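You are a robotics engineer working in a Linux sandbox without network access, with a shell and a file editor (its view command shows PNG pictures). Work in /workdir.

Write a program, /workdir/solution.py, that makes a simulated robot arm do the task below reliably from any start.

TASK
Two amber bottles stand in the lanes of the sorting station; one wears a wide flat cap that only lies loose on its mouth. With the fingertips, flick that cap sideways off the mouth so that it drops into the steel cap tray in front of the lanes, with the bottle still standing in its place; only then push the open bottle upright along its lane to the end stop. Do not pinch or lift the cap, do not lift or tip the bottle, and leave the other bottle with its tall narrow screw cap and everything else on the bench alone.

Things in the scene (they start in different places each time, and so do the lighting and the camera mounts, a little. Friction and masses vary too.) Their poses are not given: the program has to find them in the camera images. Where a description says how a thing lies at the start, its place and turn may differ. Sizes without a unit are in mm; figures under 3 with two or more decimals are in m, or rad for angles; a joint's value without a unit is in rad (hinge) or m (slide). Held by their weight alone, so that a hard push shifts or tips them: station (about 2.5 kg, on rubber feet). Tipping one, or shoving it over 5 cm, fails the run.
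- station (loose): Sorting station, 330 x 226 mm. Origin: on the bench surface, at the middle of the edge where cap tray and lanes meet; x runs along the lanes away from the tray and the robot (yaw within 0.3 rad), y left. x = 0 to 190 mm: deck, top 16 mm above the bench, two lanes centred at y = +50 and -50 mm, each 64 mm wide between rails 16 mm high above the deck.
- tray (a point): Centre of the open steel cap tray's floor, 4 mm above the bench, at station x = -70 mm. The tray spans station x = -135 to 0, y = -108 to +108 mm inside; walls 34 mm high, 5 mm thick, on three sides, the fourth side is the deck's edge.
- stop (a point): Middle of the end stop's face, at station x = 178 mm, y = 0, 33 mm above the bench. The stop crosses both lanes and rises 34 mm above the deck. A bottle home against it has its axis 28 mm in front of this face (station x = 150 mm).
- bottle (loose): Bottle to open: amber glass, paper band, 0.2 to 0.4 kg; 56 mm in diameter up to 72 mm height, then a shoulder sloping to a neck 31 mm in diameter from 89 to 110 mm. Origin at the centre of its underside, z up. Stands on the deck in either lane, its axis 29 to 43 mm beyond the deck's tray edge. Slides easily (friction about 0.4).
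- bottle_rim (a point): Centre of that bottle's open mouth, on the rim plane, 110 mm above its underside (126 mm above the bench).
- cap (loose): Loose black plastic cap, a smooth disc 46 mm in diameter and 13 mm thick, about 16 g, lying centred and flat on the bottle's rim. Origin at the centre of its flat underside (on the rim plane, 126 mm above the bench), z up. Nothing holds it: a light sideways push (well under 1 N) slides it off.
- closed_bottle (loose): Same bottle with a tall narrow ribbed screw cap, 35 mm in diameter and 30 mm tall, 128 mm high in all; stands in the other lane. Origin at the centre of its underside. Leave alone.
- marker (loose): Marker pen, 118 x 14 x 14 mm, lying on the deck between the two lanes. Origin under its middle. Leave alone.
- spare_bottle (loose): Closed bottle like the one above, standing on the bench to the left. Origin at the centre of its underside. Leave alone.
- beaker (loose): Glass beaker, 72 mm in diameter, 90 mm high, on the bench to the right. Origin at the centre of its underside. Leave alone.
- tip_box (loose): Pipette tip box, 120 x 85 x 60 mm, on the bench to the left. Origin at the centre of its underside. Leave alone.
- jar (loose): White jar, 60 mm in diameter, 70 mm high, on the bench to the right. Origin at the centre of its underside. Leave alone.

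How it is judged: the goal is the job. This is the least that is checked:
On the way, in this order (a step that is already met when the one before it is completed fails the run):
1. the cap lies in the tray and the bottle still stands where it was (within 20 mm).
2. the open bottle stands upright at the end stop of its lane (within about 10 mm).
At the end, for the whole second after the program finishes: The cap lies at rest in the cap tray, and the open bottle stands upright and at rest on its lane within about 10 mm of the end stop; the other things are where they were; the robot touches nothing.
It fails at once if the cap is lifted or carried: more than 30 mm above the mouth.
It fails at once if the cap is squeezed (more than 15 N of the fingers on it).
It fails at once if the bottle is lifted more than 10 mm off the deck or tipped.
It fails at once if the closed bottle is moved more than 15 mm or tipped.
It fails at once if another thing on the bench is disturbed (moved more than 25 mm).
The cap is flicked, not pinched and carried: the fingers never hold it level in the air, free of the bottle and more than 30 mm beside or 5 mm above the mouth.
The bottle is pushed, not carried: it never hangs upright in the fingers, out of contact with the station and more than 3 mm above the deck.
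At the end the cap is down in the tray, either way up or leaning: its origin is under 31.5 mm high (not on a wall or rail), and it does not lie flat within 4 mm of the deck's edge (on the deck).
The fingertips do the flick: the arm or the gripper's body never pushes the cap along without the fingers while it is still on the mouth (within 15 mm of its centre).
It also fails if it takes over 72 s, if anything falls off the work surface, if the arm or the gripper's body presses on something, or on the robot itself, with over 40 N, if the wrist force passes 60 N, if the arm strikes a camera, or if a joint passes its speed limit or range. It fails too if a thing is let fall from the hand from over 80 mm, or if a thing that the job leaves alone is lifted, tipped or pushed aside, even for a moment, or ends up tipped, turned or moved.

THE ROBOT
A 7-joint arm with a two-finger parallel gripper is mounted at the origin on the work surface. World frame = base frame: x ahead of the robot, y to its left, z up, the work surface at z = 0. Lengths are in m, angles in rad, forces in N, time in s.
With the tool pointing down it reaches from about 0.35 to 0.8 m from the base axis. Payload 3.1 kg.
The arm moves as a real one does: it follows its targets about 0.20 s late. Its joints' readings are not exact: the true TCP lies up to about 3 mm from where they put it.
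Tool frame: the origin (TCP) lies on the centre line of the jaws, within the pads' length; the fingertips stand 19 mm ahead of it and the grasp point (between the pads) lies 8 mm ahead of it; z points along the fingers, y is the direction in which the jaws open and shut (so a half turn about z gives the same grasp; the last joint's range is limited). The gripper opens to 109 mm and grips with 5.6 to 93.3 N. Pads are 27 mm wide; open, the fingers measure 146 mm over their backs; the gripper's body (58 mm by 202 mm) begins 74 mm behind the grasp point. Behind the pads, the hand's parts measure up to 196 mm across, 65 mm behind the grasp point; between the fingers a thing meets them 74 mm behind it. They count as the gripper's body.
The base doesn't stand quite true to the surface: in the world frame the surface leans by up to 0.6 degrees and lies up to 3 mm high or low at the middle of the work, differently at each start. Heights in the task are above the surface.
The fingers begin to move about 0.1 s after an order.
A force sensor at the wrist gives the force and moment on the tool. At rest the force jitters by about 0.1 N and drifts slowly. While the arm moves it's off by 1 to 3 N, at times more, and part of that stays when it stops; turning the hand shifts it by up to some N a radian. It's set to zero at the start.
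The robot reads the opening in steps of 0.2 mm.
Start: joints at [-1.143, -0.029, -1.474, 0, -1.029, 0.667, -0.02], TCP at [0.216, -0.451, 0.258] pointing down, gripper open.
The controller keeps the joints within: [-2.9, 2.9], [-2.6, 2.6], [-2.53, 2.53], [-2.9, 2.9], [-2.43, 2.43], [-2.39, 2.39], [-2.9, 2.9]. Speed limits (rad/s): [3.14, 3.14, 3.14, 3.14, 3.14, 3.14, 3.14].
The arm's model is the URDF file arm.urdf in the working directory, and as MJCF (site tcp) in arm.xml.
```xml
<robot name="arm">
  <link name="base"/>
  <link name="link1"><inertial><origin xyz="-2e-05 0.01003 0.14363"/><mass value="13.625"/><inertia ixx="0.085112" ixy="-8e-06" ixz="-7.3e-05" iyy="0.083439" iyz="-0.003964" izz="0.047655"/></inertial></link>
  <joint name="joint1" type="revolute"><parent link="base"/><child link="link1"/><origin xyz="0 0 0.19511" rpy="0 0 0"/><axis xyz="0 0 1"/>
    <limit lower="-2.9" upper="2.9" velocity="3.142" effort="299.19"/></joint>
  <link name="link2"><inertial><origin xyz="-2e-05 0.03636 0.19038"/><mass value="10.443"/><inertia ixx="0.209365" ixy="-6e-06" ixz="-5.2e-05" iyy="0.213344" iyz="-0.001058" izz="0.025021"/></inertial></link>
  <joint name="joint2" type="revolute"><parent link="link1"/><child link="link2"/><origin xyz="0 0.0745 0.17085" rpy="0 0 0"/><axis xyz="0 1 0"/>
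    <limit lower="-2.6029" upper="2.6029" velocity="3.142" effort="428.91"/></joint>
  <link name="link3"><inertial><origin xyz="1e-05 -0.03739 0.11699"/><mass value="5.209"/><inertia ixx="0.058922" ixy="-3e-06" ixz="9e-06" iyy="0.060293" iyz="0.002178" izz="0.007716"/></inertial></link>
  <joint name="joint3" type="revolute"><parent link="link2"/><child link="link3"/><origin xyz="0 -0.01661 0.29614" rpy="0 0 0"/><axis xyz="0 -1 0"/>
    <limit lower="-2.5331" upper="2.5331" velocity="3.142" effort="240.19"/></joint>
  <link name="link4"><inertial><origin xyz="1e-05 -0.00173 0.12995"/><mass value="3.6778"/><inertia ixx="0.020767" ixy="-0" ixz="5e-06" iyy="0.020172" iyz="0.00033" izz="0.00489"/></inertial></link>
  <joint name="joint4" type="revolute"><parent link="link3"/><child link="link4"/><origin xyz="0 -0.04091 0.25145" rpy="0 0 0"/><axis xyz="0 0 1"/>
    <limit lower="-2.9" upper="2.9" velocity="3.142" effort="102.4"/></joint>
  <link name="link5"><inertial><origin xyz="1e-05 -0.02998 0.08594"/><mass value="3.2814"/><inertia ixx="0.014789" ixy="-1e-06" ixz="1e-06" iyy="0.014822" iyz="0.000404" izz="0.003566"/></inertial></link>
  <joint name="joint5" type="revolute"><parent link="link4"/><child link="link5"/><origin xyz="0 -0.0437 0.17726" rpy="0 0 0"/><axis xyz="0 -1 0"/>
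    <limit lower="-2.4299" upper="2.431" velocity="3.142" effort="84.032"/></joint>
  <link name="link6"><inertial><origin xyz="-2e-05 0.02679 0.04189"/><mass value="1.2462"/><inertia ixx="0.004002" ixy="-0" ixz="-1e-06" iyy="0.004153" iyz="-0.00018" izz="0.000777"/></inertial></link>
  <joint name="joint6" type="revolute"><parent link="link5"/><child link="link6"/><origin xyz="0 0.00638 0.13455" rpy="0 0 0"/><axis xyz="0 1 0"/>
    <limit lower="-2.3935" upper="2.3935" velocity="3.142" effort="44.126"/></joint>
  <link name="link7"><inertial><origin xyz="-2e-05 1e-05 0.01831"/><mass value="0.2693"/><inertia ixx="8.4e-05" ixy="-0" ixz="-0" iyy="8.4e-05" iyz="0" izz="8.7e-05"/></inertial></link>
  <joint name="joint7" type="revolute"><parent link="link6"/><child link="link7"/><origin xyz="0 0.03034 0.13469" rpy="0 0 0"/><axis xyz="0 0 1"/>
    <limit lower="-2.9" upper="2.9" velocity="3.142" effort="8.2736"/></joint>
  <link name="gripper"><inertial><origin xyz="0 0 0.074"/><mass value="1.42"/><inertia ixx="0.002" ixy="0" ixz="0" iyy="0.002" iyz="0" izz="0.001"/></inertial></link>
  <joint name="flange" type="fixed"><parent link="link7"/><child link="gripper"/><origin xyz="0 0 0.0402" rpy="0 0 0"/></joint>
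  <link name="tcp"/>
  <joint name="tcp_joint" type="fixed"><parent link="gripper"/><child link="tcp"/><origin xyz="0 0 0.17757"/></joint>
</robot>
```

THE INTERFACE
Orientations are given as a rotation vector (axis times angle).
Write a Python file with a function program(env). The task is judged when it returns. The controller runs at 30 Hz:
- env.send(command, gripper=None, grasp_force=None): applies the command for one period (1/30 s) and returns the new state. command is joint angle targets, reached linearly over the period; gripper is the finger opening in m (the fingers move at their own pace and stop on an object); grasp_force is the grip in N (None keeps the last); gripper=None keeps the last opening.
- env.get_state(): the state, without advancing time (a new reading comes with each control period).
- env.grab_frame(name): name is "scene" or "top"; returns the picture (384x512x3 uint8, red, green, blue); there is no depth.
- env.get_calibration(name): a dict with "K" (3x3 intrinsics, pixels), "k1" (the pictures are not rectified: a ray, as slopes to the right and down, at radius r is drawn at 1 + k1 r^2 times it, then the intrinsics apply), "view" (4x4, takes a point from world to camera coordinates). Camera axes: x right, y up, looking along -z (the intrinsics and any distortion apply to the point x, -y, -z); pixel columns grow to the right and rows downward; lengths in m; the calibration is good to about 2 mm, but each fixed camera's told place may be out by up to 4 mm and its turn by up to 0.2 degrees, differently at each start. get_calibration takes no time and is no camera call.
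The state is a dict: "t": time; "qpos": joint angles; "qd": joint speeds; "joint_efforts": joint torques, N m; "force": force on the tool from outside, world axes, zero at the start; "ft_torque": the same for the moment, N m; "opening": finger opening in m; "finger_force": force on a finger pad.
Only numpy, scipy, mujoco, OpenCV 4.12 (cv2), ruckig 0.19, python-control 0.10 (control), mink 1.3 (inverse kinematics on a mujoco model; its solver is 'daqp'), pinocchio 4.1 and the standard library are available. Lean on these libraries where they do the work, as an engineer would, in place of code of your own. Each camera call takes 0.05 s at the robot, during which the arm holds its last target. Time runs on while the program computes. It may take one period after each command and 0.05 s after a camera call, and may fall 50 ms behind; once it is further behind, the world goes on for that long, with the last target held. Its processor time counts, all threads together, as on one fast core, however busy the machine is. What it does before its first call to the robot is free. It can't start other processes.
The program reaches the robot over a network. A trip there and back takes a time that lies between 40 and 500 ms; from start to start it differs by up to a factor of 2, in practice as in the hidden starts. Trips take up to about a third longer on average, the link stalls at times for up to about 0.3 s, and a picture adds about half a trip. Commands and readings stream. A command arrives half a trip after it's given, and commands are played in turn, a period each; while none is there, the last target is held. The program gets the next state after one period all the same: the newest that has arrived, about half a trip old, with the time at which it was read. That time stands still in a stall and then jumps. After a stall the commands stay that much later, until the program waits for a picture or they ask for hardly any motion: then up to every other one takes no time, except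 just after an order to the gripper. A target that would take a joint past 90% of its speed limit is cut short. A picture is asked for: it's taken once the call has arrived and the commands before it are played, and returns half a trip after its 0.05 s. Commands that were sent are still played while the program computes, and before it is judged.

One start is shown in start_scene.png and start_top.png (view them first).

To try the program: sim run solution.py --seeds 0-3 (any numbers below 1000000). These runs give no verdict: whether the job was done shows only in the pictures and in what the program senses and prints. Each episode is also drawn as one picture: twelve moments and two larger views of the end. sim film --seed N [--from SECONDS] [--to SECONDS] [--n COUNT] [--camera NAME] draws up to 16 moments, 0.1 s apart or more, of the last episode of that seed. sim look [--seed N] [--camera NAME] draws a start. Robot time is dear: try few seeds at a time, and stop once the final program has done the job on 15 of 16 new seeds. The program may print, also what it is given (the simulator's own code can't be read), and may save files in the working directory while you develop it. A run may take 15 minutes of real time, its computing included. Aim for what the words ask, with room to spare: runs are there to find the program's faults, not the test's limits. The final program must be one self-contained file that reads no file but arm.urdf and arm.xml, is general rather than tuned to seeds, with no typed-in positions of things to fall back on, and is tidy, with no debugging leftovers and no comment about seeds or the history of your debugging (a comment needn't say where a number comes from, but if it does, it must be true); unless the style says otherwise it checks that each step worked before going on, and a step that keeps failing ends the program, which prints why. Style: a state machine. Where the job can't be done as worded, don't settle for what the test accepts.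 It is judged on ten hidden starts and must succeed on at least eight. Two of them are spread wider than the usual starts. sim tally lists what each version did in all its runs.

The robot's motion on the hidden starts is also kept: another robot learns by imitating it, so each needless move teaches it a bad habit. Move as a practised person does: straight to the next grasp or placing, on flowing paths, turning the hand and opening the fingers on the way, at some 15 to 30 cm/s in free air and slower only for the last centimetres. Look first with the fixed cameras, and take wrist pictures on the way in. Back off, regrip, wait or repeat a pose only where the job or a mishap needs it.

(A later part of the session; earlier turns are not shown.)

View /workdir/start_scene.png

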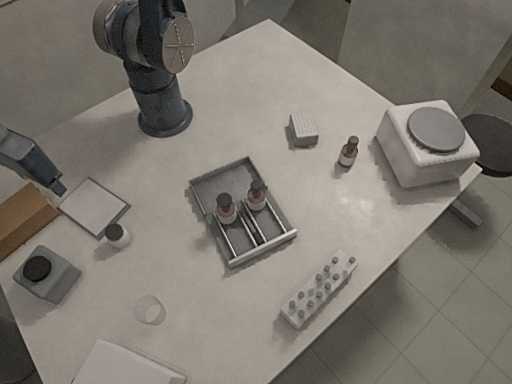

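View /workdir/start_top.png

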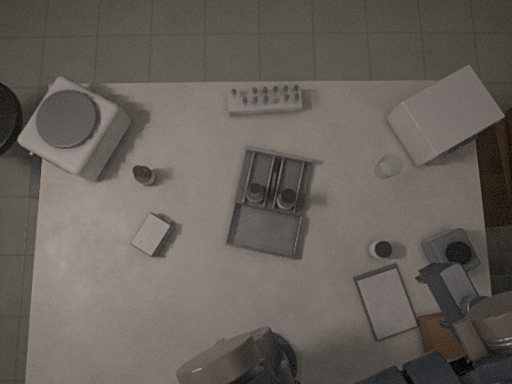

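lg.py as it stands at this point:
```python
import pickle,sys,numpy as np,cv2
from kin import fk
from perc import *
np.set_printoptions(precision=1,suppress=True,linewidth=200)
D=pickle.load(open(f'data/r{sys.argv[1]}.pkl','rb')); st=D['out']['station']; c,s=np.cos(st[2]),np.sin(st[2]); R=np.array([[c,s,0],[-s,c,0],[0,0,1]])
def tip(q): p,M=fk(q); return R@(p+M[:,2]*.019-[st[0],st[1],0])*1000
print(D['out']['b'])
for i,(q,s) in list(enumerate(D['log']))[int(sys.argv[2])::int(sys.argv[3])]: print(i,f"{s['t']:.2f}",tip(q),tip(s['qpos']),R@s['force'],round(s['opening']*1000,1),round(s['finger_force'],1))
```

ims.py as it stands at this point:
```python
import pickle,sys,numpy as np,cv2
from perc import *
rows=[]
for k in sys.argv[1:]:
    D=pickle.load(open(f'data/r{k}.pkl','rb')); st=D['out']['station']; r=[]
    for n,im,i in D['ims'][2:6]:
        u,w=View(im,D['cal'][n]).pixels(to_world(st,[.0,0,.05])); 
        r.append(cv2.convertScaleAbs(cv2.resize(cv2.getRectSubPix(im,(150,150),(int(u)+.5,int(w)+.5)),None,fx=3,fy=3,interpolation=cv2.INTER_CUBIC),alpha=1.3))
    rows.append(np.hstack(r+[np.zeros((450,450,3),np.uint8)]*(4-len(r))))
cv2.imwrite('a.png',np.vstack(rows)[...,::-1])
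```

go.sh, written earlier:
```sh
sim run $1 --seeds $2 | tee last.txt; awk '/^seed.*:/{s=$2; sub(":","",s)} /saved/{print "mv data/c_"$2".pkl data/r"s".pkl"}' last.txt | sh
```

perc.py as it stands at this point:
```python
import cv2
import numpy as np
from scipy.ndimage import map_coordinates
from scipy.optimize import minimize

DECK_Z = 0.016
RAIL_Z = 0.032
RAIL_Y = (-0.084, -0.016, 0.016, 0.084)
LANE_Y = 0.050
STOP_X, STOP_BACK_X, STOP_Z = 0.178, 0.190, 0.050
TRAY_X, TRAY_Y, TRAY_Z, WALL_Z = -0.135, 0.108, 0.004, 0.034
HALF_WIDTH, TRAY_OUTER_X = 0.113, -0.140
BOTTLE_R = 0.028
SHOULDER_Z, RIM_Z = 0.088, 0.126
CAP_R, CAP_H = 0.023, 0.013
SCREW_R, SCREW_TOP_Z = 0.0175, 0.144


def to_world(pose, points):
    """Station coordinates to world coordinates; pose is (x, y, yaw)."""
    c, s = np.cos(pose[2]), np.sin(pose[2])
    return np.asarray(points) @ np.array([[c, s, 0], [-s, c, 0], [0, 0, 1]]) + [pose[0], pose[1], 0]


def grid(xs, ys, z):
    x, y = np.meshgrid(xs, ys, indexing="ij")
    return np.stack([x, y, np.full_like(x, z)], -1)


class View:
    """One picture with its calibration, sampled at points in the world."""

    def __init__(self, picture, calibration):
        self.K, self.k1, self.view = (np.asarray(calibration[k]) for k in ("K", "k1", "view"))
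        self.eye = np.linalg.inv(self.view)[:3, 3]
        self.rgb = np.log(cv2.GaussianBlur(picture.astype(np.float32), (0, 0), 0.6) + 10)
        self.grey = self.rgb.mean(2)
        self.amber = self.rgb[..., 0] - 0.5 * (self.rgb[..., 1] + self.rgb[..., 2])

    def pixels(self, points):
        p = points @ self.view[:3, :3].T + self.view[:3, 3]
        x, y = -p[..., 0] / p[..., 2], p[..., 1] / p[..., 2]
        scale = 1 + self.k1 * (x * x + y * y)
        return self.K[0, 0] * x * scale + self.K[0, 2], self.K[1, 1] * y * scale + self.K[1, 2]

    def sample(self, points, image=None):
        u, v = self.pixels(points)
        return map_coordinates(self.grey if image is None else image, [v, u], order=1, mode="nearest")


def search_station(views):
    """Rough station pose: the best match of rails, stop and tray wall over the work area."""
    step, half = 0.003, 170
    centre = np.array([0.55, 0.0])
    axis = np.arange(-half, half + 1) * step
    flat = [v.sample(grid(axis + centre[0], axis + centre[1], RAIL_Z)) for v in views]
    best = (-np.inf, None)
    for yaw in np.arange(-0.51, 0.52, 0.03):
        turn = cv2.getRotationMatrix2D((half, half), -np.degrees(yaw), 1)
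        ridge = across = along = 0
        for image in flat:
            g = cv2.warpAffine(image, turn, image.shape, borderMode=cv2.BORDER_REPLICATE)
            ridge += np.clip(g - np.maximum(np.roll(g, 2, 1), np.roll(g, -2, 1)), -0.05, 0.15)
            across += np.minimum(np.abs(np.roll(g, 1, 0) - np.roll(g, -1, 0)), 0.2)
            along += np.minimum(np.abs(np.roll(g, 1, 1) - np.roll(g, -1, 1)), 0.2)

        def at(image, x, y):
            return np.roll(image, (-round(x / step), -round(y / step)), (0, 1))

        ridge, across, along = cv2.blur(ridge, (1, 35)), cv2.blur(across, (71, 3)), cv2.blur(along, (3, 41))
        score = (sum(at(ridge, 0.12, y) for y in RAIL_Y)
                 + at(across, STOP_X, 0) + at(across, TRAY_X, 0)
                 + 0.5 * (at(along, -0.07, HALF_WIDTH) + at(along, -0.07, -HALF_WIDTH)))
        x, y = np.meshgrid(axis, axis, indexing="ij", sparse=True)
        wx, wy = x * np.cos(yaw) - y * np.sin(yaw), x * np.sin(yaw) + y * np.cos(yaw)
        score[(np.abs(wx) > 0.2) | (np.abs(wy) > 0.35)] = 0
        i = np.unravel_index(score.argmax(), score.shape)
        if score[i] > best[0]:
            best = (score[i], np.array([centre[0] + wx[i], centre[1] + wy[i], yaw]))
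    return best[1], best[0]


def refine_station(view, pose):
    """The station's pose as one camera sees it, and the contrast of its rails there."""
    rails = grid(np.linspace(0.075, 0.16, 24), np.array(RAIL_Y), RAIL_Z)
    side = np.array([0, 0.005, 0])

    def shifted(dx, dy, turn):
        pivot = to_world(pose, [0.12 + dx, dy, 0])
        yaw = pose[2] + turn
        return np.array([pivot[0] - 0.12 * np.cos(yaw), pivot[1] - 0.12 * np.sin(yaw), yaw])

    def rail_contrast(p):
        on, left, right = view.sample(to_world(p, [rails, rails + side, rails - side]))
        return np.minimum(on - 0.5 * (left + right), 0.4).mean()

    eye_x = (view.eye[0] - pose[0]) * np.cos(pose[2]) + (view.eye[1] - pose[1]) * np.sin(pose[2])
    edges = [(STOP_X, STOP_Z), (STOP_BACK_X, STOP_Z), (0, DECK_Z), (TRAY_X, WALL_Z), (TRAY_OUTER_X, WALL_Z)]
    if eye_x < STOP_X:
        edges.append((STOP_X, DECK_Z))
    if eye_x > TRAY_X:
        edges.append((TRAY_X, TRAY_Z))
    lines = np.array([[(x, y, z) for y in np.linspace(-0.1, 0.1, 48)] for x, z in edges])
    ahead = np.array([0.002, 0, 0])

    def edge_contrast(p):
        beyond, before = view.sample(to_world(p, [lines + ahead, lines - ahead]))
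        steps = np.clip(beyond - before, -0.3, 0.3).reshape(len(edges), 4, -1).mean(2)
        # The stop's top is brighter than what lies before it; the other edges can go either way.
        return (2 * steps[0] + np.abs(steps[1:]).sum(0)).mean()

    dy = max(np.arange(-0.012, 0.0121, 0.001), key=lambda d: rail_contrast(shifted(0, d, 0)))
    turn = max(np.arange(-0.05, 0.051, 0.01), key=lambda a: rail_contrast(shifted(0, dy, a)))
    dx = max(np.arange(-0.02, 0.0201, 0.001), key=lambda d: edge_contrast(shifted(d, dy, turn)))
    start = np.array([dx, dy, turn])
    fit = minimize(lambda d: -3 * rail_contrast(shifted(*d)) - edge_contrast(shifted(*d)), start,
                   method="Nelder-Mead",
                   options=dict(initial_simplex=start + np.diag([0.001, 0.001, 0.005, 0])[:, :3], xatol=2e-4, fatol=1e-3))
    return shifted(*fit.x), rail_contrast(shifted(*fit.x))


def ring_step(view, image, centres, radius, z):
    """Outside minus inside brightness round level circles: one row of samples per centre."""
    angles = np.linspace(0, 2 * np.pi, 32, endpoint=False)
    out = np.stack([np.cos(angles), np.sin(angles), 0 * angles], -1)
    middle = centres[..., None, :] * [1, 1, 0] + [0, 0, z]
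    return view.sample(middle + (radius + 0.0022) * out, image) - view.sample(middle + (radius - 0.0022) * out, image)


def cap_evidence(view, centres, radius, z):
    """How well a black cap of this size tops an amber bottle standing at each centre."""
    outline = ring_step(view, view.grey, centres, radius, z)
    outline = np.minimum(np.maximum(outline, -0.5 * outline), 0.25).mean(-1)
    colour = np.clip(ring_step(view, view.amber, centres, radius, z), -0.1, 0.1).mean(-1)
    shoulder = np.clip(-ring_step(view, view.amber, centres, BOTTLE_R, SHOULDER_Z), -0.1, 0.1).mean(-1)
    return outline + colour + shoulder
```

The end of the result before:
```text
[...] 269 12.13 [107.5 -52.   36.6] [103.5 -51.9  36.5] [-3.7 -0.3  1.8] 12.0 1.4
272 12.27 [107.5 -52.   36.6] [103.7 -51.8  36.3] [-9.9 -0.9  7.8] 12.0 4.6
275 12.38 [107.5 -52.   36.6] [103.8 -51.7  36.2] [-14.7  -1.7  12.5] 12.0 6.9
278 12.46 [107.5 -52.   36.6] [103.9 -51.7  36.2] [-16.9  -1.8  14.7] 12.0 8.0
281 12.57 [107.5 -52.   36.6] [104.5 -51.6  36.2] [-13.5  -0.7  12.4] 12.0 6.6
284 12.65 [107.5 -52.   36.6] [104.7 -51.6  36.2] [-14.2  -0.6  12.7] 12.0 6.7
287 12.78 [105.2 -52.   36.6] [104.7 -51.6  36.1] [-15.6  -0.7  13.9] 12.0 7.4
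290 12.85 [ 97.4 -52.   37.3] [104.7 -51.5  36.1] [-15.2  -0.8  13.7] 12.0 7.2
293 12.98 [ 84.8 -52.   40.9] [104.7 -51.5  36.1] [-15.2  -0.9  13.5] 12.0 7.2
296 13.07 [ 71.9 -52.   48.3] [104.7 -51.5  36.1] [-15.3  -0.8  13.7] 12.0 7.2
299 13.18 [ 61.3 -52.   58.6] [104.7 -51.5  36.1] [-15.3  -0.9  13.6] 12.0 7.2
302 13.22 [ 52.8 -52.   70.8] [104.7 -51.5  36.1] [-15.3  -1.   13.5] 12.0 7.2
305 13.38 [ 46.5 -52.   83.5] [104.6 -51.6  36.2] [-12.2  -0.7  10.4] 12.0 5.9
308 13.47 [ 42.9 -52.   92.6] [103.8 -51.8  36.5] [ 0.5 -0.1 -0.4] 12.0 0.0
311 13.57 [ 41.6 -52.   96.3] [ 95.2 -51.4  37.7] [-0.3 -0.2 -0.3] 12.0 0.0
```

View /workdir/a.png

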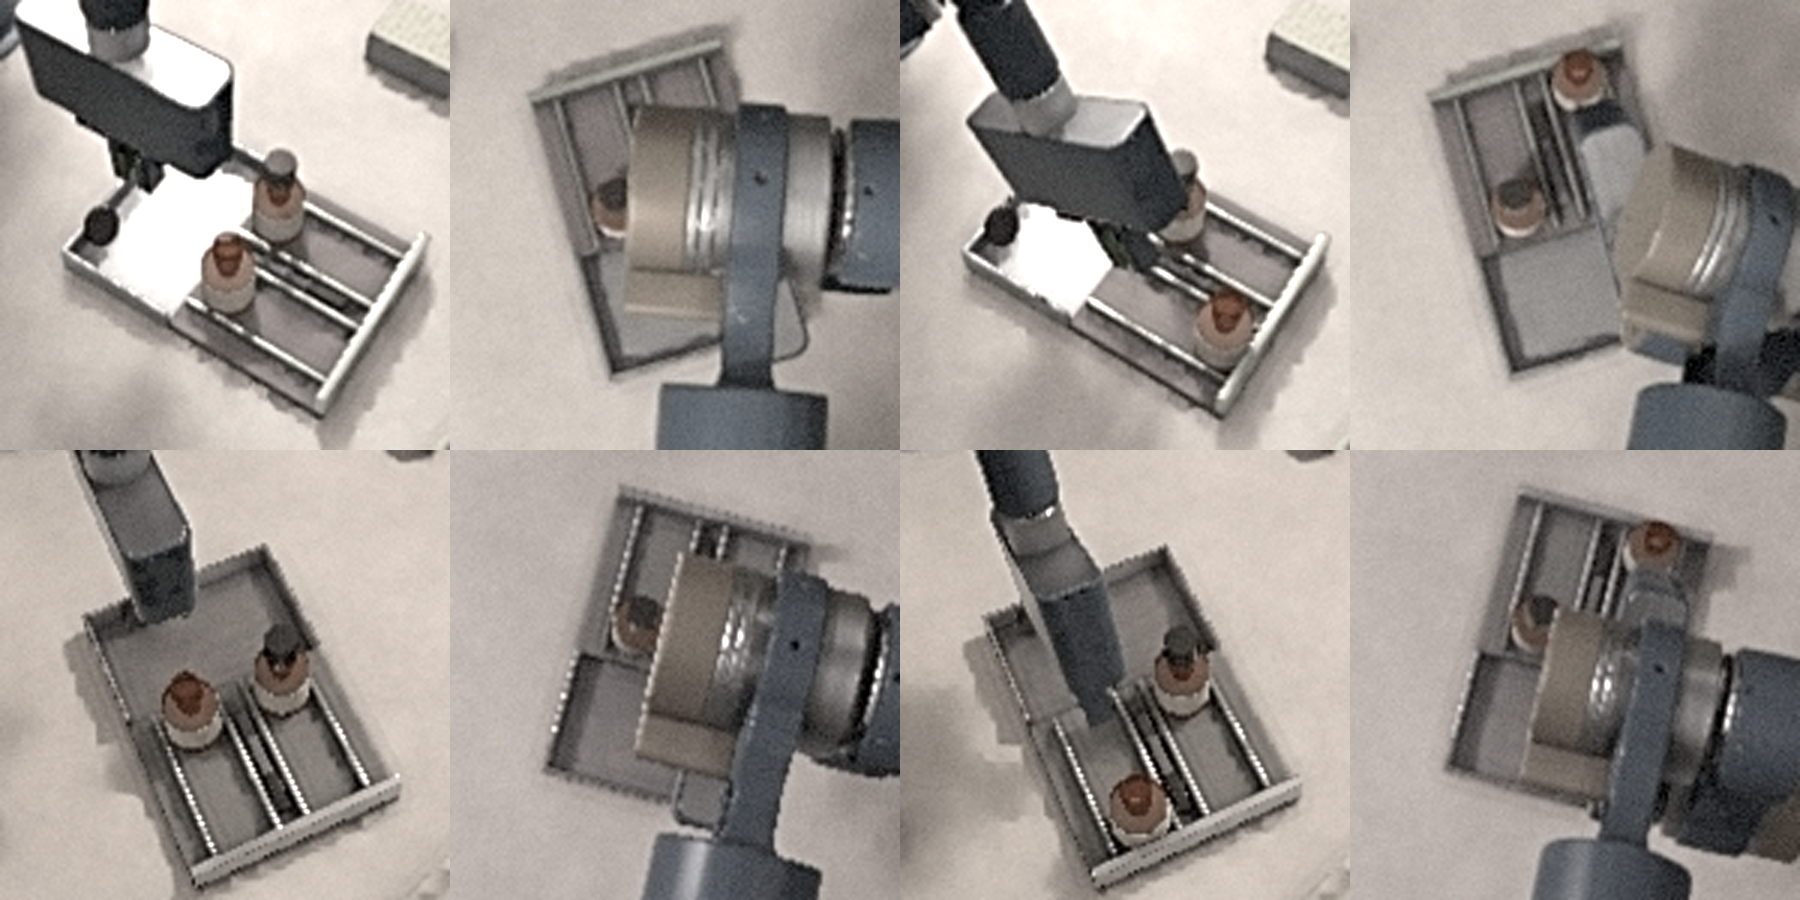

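```bash
cd /workdir; python3 lg.py 2 262 2 | head -20; sim film --seed 2 --from 5.1 --to 6.7 --n 16
```

View /workdir/pics/film_23_2.png

```text
[ 0.  -0.1  0. ]
262 12.03 [107.5 -51.   36.6] [100.7 -51.1  35.8] [-17.8  -0.3  18.6] 12.0 8.7
264 12.09 [107.5 -51.   36.6] [100.7 -51.1  35.7] [-20.1  -0.2  20.9] 12.0 9.8
266 12.20 [107.5 -51.   36.6] [100.8 -51.1  35.5] [-22.7  -0.2  23.8] 11.8 11.2
268 12.25 [107.5 -51.   36.6] [100.8 -51.1  35.5] [-23.6  -0.1  24.3] 11.8 11.7
270 12.30 [107.5 -51.   36.6] [100.8 -51.1  35.4] [-24.6  -0.1  25.4] 11.8 12.1
272 12.40 [107.5 -51.   36.6] [101.9 -51.   35.4] [-18.    0.6  18.7] 11.8 8.9
274 12.46 [107.2 -51.   36.6] [102.1 -51.   35.4] [-18.1   0.2  18.3] 11.8 8.9
276 12.51 [105.2 -51.   36.6] [102.1 -51.   35.4] [-19.    0.2  19.4] 11.8 9.3
278 12.58 [100.7 -51.   36.9] [102.1 -51.   35.4] [-19.6   0.2  19.7] 11.8 9.6
280 12.67 [ 93.6 -51.   38.1] [102.1 -51.   35.4] [-20.3   0.2  20.2] 11.8 9.9
282 12.71 [ 84.8 -51.   40.9] [102.1 -51.   35.4] [-20.2   0.2  20.4] 11.8 9.9
284 12.80 [ 76.  -51.   45.4] [102.1 -51.   35.4] [-20.2   0.3  20.3] 11.8 9.9
286 12.88 [ 68.1 -51.   51.4] [102.1 -51.   35.4] [-20.2   0.2  20.3] 11.8 9.9
288 12.94 [ 61.3 -51.   58.6] [102.1 -51.   35.4] [-20.3   0.2  20.4] 11.8 9.9
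290 12.98 [ 55.4 -51.   66.6] [102.1 -51.   35.4] [-20.3   0.2  20.3] 11.8 9.9
292 13.07 [ 50.5 -51.   75.1] [102.1 -51.   35.4] [-19.9   0.2  19.9] 11.8 9.8
294 13.14 [ 46.5 -51.   83.5] [102.1 -51.   35.4] [-18.4   0.3  17.8] 11.8 9.1
296 13.21 [ 43.8 -51.   90.1] [102.  -51.   35.5] [-11.8  -0.1  10.5] 12.0 5.8
298 13.25 [ 42.2 -51.   94.4] [101.7 -51.1  35.7] [-4.2  0.4  2.6] 12.0 2.0
picture: /workdir/pics/part_0_2.png
```

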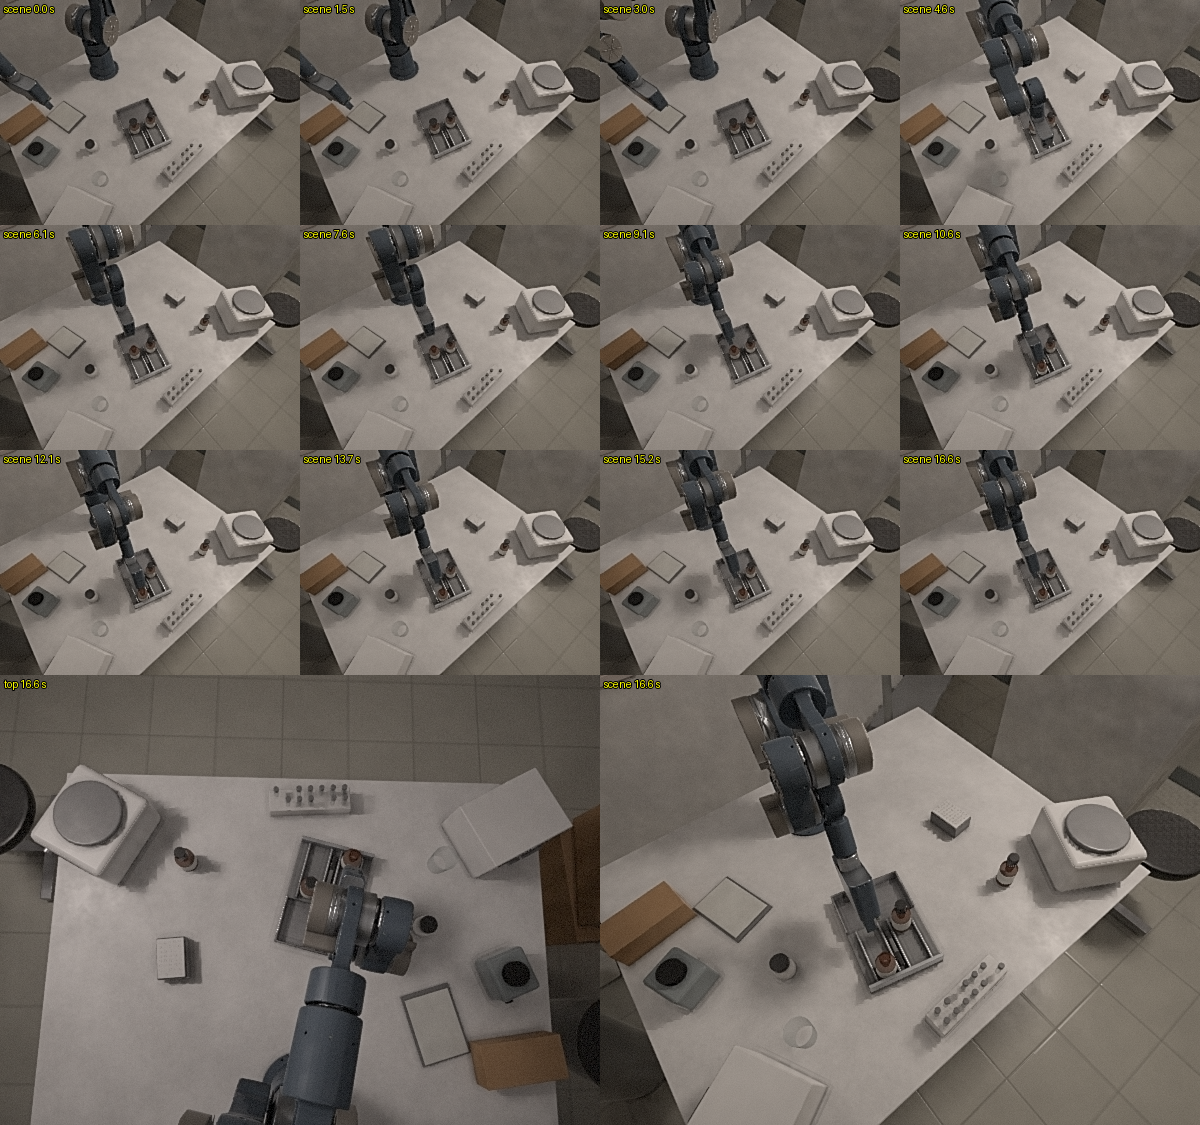

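View /workdir/pics/part_0_2.png

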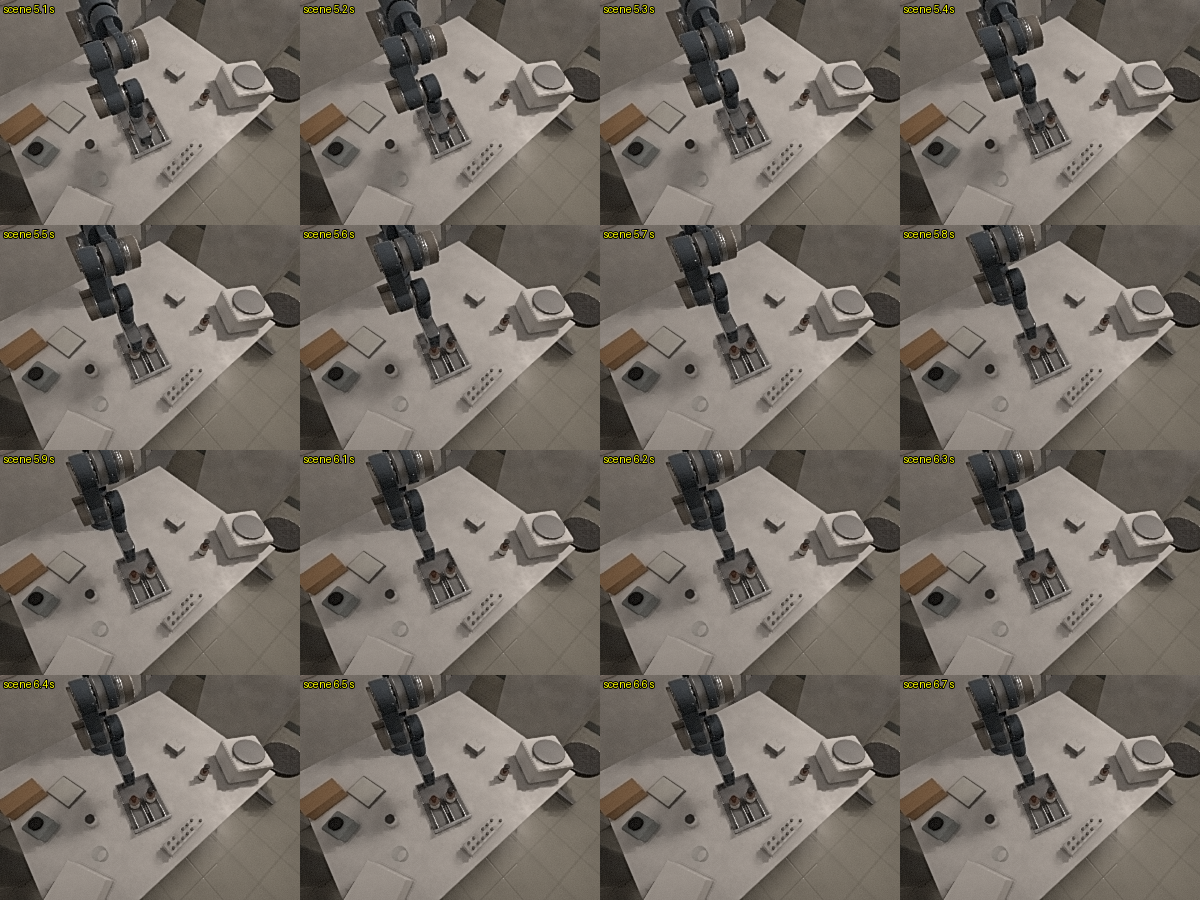

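```bash
cd /workdir; cat > solution.py <<'E'
"""Flick the loose cap off its bottle into the tray, then push the bottle to the end stop.

The jaws stay nearly shut and lie along the lane, so the flat back of one finger flicks the cap
and the back of the other pushes the bottle. Lengths are in m and, unless they are said to be in
the world, in the station's frame.
"""
from enum import Enum, auto

import cv2
import mink
import mujoco
import numpy as np
from ruckig import InputParameter, Ruckig, Trajectory
from scipy.interpolate import BPoly
from scipy.ndimage import map_coordinates
from scipy.optimize import minimize
from scipy.spatial.transform import Rotation

# The station and the bottles; heights are above the bench.
DECK_Z, RAIL_Z = 0.016, 0.032
RAIL_Y = (-0.084, -0.016, 0.016, 0.084)
LANE_Y = (0.050, -0.050)
STOP_X, STOP_BACK_X, STOP_Z = 0.178, 0.190, 0.050
TRAY_X, TRAY_Y, TRAY_Z = -0.135, 0.108, 0.004
WALL_X, WALL_Y, WALL_Z = -0.140, 0.113, 0.034
BOTTLE_R, NECK_R = 0.028, 0.0155
SHOULDER_Z, RIM_Z = 0.088, 0.126
CAP_R, CAP_TOP_Z = 0.023, 0.139
SCREW_R, SCREW_TOP_Z = 0.0175, 0.144
HOME_X = STOP_X - BOTTLE_R

# The robot.
CAMERAS = ("scene", "top")
PERIOD = 1 / 30
TIP_AHEAD = 0.019  # from the TCP to the fingertips
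OPENING = 0.004
FINGER_BACK = 0.017 + OPENING / 2  # from the jaws' centre line to the back of a fingertip
POINT_DOWN = Rotation.from_matrix([[0, 1, 0], [1, 0, 0], [0, 0, -1]])
POSTURE = np.array([0, 0, -1.3, 0, -1.3, 0.3, 0])  # keeps the elbow off its limit near the base
FORCE_LIMIT = 40.0

# The motions.
FLICK_Z = RIM_Z + 0.006  # half way up the cap's side
FLICK_SPEED = 0.20  # clears the deck's edge without throwing the cap over the tray's wall
RUN_UP = 0.045
FLICK_DROPS = (0.0, 0.005, 0.008)  # how much lower each attempt strikes
PUSH_Z = DECK_Z + 0.031  # too low to tip the bottle, and below the top of the stop
PUSH_LEAN = 0.47  # keeps the gripper's body clear of the bottle's neck
CREEP_SPEED = 0.006  # the link's delay adds only a few mm of overrun at this speed
STOP_FORCE = 1.5  # on the finger, N
TRIES = 3


class Failure(Exception):
    """The job cannot go on; the message says why."""


# ---------------------------------------------------------------- seeing

E
python3 - <<'E'
s=open('perc.py').read()
s=s[s.index("def to_world"):].replace("TRAY_OUTER_X","WALL_X").replace("HALF_WIDTH","WALL_Y")
open('solution.py','a').write(s)
E
cat >> solution.py <<'E'


def lane_spots(lane_y, x_from, x_to):
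    """Places where a bottle may stand in a lane, a millimetre apart."""
    return grid(np.arange(x_from, x_to, 0.001), lane_y + np.arange(-0.008, 0.0081, 0.001), 0.0).reshape(-1, 3)


def find_loose_cap(views, poses):
    """Where the bottle with the wide cap stands, or None if the two caps cannot be told apart."""
    lanes = []
    for lane_y in LANE_Y:
        spots = lane_spots(lane_y, 0.018, 0.056)
        wide, narrow = (sum(cap_evidence(v, to_world(p, spots), radius, z) for v, p in zip(views, poses))
                        for radius, z in ((CAP_R, CAP_TOP_Z), (SCREW_R, SCREW_TOP_Z)))
        lanes.append((wide.max() - narrow.max(), spots[wide.argmax()]))
    (other, _), (wideness, spot) = sorted(lanes, key=lambda lane: lane[0])
    return spot if wideness - other > 0.06 else None


def find_open_bottle(view, pose, lane_y):
    """Where an upright amber bottle stands in the lane, and how clearly it shows."""
    spots = lane_spots(lane_y, 0.01, HOME_X + 0.012)
    centres = to_world(pose, spots)
    score = sum(np.clip(-ring_step(view, view.amber, centres, radius, z), -0.15, 0.15).mean(-1)
                for radius, z in ((BOTTLE_R, SHOULDER_Z), (NECK_R, RIM_Z)))
    return spots[score.argmax()], score.max()


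def mouth_colour(view, pose, bottle):
    """How amber the bottle's mouth looks."""
    patch = np.linspace(-0.008, 0.008, 7)
    return view.sample(to_world(pose, bottle + grid(patch, patch, RIM_Z)), view.amber).mean()


def find_cap_in_tray(view, empty_view, pose):
    return np.zeros(2), 1.0


# ---------------------------------------------------------------- moving

def hand_pose(x, y, z, lean=0.0):
    """Fingertips' centre and rotation vector; leaning swings the wrist back from the fingertips."""
    return np.array([x, y, z, 0, -lean, 0])


def push_pose(bottle_x, y):
    """The hand's pose when its leading fingertip touches a bottle standing at bottle_x."""
    return hand_pose(bottle_x - BOTTLE_R - FINGER_BACK * np.cos(PUSH_LEAN), y,
                     PUSH_Z - FINGER_BACK * np.sin(PUSH_LEAN), PUSH_LEAN)


class Arm:
    """Streams smooth fingertip paths, given in the station's frame, to the joints."""

    def __init__(self, env):
        self.env = env
        model = mujoco.MjModel.from_xml_path("arm.xml")
        self.target = mink.Configuration(model)
        self.measured = mink.Configuration(model)
        self.reach = mink.FrameTask("tcp", "site", position_cost=1.0, orientation_cost=0.3)
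        self.posture = mink.PostureTask(model, cost=[0, 0, 0.006, 0.003, 0.003, 0.002, 0], gain=0.02)
        self.limits = [mink.ConfigurationLimit(model, min_distance_from_limits=0.05)]

    def work_at(self, station):
        """Take the station as the frame of all moves, starting from where the arm rests."""
        self.station = station
        self.heading = Rotation.from_rotvec([0, 0, station[2]])
        # Either finger may lead: choose the one that keeps the last joint well within its range.
        half_turn = np.arctan2(station[1], station[0]) - station[2] > 0.2
        self.down = POINT_DOWN * Rotation.from_rotvec([0, 0, np.pi * half_turn])
        self.state = self.env.get_state()
        self.rest = np.array(self.state["qpos"])
        self.target.update(self.rest)
        self.pose, self.speed = self.measured_pose(), 0.0

    def measured_pose(self):
        self.measured.update(np.array(self.state["qpos"]))
        tcp = self.measured.get_transform_frame_to_world("tcp", "site")
        turn = Rotation.from_matrix(tcp.rotation().as_matrix())
        tip = tcp.translation() + turn.apply([0, 0, TIP_AHEAD]) - to_world(self.station, np.zeros(3))
        return np.r_[self.heading.inv().apply(tip), (self.heading.inv() * turn * self.down.inv()).as_rotvec()]

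    def step(self, pose):
        turn = self.heading * Rotation.from_rotvec(pose[3:]) * self.down
        tcp = to_world(self.station, pose[:3]) - turn.apply([0, 0, TIP_AHEAD])
        self.reach.set_target(mink.SE3.from_rotation_and_translation(mink.SO3.from_matrix(turn.as_matrix()), tcp))
        self.rest += 0.03 * (POSTURE - self.rest)
        self.posture.set_target(self.rest)
        for _ in range(2):
            velocity = mink.solve_ik(self.target, [self.reach, self.posture], PERIOD, "daqp",
                                     damping=1e-6, limits=self.limits)
            self.target.integrate_inplace(velocity, PERIOD)
        if np.linalg.norm(self.reach.compute_error(self.target)) > 0.003:
            raise Failure("the path is out of the arm's reach")
        self.pose = pose
        self.state = self.env.send(self.target.q, gripper=OPENING)
        if np.linalg.norm(self.state["force"]) > FORCE_LIMIT:
            raise Failure("the hand pressed hard on something")

    def glide(self, control_points, speed, end_speed=0.0, accel=0.6, until=None):
        """Follow a Bezier curve from the present pose and speed. True if `until` cut it short."""
        curve = BPoly(np.array([self.pose, *control_points])[:, None, :], [0, 1])
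        knots = np.linspace(0, 1, 200)
        strides = np.diff(curve(knots), axis=0) * [1, 1, 1, 0.3, 0.3, 0.1]
        arc = np.r_[0, np.cumsum(np.linalg.norm(strides, axis=1))]
        wish, timing = InputParameter(1), Trajectory(1)
        wish.current_position, wish.current_velocity = [0.0], [self.speed]
        wish.target_position, wish.target_velocity = [arc[-1]], [end_speed]
        wish.max_velocity, wish.max_acceleration, wish.max_jerk = [speed], [accel], [10 * accel]
        Ruckig(1).calculate(wish, timing)
        for t in np.linspace(0, timing.duration, max(1, round(timing.duration / PERIOD)) + 1)[1:]:
            self.step(curve(np.interp(timing.at_time(t)[0][0], arc, knots)))
            if until and until():
                self.speed = 0.0
                return True
        self.speed = end_speed
        return False


# ---------------------------------------------------------------- the job

class State(Enum):
    LOCATE = auto()
    FLICK = auto()
    CHECK_CAP = auto()
    PUSH = auto()
    CHECK_BOTTLE = auto()
    DONE = auto()


class Job:
    """One method per state; each returns the next state or raises Failure."""

    def __init__(self, env):
        self.env = env
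        self.arm = Arm(env)
        self.flicks = self.pushes = 0

    def run(self):
        handlers = {State.LOCATE: self.locate, State.FLICK: self.flick, State.CHECK_CAP: self.check_cap,
                    State.PUSH: self.push, State.CHECK_BOTTLE: self.check_bottle}
        state = State.LOCATE
        try:
            while state is not State.DONE:
                state = handlers[state]()
            print("Done: the cap is in the tray and the bottle stands at the end stop.")
        except Failure as failure:
            print(f"Stopped in {state.name}: {failure}.")

    def look(self, camera):
        return View(self.env.grab_frame(camera), self.env.get_calibration(camera))

    def locate(self):
        """Find the station and the bottle with the loose cap, from both cameras."""
        for _ in range(TRIES):
            views = [self.look(camera) for camera in CAMERAS]
            rough, match = search_station(views)
            poses = [refine_station(view, rough) for view in views]
            if match < 0.7 or np.any(np.abs(poses[0] - poses[1]) > [0.025, 0.025, 0.06]):
                continue
            self.bottle = find_loose_cap(views, poses)
            if self.bottle is not None:
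                # Each camera's calibration has its own error, so each keeps its own station pose.
                self.first_view, self.seen_pose = dict(zip(CAMERAS, views)), dict(zip(CAMERAS, poses))
                self.lane_y = np.copysign(LANE_Y[0], self.bottle[1])
                self.arm.work_at(np.mean(poses, axis=0))
                return State.FLICK
        raise Failure("the station and the bottle with the loose cap were not found")

    def flick(self):
        """Come down behind the cap and sweep it towards the tray, leaning back in the follow-through."""
        x, y, _ = self.bottle
        z = FLICK_Z - FLICK_DROPS[self.flicks]
        self.flicks += 1
        wind_up = x + CAP_R + FINGER_BACK + RUN_UP
        self.arm.glide([hand_pose(wind_up + 0.01, y, 0.27), hand_pose(wind_up + 0.01, y, 0.22),
                        hand_pose(wind_up, y, z)], 0.30)
        self.arm.glide([hand_pose(x - 0.01, y, z)], FLICK_SPEED, FLICK_SPEED, accel=1.0)
        self.arm.glide([hand_pose(x - 0.045, y, z), hand_pose(-0.05, y, z + 0.01, PUSH_LEAN / 2),
                        hand_pose(-0.07, y, z + 0.02, PUSH_LEAN)], 0.22)
        return State.CHECK_CAP

    def check_cap(self):
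        view, pose = self.look("scene"), self.seen_pose["scene"]
        print(mouth_colour(view, pose, self.bottle), mouth_colour(self.first_view["scene"], pose, self.bottle))
        print(self.bottle, find_open_bottle(view, pose, self.lane_y))
        self.look("top")
        return State.PUSH

    def push(self):
        """Slide the bottle along its lane, creeping the last millimetres until the stop is felt."""
        self.pushes += 1
        x, y = self.bottle[0], self.lane_y
        near = push_pose(x - 0.04, y)
        self.arm.glide([(self.arm.pose + near) / 2 - [0.01, 0, 0, 0, 0, 0], near, push_pose(x - 0.008, y)], 0.20, 0.06)
        if not (self.arm.glide([push_pose(HOME_X - 0.005, y)], 0.10, CREEP_SPEED, accel=0.25, until=self.at_stop)
                or self.arm.glide([push_pose(HOME_X + 0.018, y)], CREEP_SPEED, until=self.at_stop)):
            print("not felt")
        print("felt", (self.arm.measured_pose()[0] - push_pose(HOME_X, y)[0]) * 1000)
        self.arm.glide([self.arm.pose + [-0.03, 0, 0, 0, 0, 0], self.arm.pose + [-0.045, 0, 0.04, 0, 0, 0]], 0.15)
        return State.CHECK_BOTTLE

    def at_stop(self):
        return (self.arm.state["finger_force"] > STOP_FORCE
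                and self.arm.measured_pose()[0] > push_pose(HOME_X - 0.02, self.lane_y)[0])

    def check_bottle(self):
        for camera in CAMERAS:
            print(find_open_bottle(self.look(camera), self.seen_pose[camera], self.lane_y))
        return State.DONE


def program(env):
    Job(env).run()
E
python3 - <<'E'
s=open('solution.py').read()
s=s.replace("return shifted(*fit.x), rail_contrast(shifted(*fit.x))","return shifted(*fit.x)").replace(", and the contrast of its rails there","")
open('solution.py','w').write(s)
E
cat > pro.py <<'E'

def proto(env):
    j=Job(env); j.run(); return dict(station=j.arm.station,b=j.bottle,F=[j.seen_pose[c] for c in CAMERAS])
E
cat solution.py pro.py wrap.py > dev.py; sh go.sh dev.py 2-5; python3 ims.py 2 3 4 5
```

View /workdir/a.png

```text
seed 2: ran (15.54 s, 0.23 s of it while the program computed)
  peaks (forces smoothed over 0.04 s; joint_speed as a share of its limit): {'wrist_N': 26.6, 'joint_speed': 0.45}
  printed:
    0.45659065 0.08434343
    [ 0.036 -0.051  0.   ] (array([ 0.039, -0.05 ,  0.   ]), np.float32(0.20140305))
    felt -1.2032579592265864
    (array([ 0.154, -0.048,  0.   ]), np.float32(0.20035756))
    (array([ 0.151, -0.047,  0.   ]), np.float32(0.17391247))
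    Done: the cap is in the tray and the bottle stands at the end stop.
    saved 27934
seed 3: ran (14.58 s, 0.19 s of it while the program computed)
  peaks (forces smoothed over 0.04 s; joint_speed as a share of its limit): {'wrist_N': 24.2, 'joint_speed': 0.43}
  printed:
    0.39249036 0.08383039
    [ 0.039 -0.053  0.   ] (array([ 0.039, -0.055,  0.   ]), np.float32(0.15431783))
    felt -1.2311373414559124
    (array([ 0.149, -0.055,  0.   ]), np.float32(0.15824693))
    (array([ 0.149, -0.055,  0.   ]), np.float32(0.12360778))
    Done: the cap is in the tray and the bottle stands at the end stop.
    saved 214504
seed 4: ran (15.78 s, 0.22 s of it while the program computed)
  peaks (forces smoothed over 0.04 s; joint_speed as a share of its limit): {'wrist_N': 22.19, 'joint_speed': 0.37}
  printed:
    0.33192676 0.09503095
    [ 0.042 -0.05   0.   ] (array([ 0.043, -0.051,  0.   ]), np.float32(0.11771906))
    felt 5.455166903645073
    (array([ 0.154, -0.047,  0.   ]), np.float32(0.11965717))
    (array([ 0.151, -0.046,  0.   ]), np.float32(0.13803451))
    Done: the cap is in the tray and the bottle stands at the end stop.
    saved 183565
seed 5: ran (14.88 s, 0.2 s of it while the program computed)
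  peaks (forces smoothed over 0.04 s; joint_speed as a share of its limit): {'wrist_N': 20.48, 'joint_speed': 0.42}
  printed:
    0.307632 0.06260634
    [0.033 0.049 0.   ] (array([0.036, 0.047, 0.   ]), np.float32(0.13252363))
    felt 0.9133230786693841
    (array([0.151, 0.05 , 0.   ]), np.float32(0.12995228))
    (array([0.15 , 0.052, 0.   ]), np.float32(0.11939488))
    Done: the cap is in the tray and the bottle stands at the end stop.
    saved 162731
seed 2 drawn, picture: /workdir/pics/film_27_2.png
seed 3 drawn, picture: /workdir/pics/film_27_3.png
seed 4 drawn, picture: /workdir/pics/film_27_4.png
seed 5 drawn, picture: /workdir/pics/film_27_5.png
4 run
```

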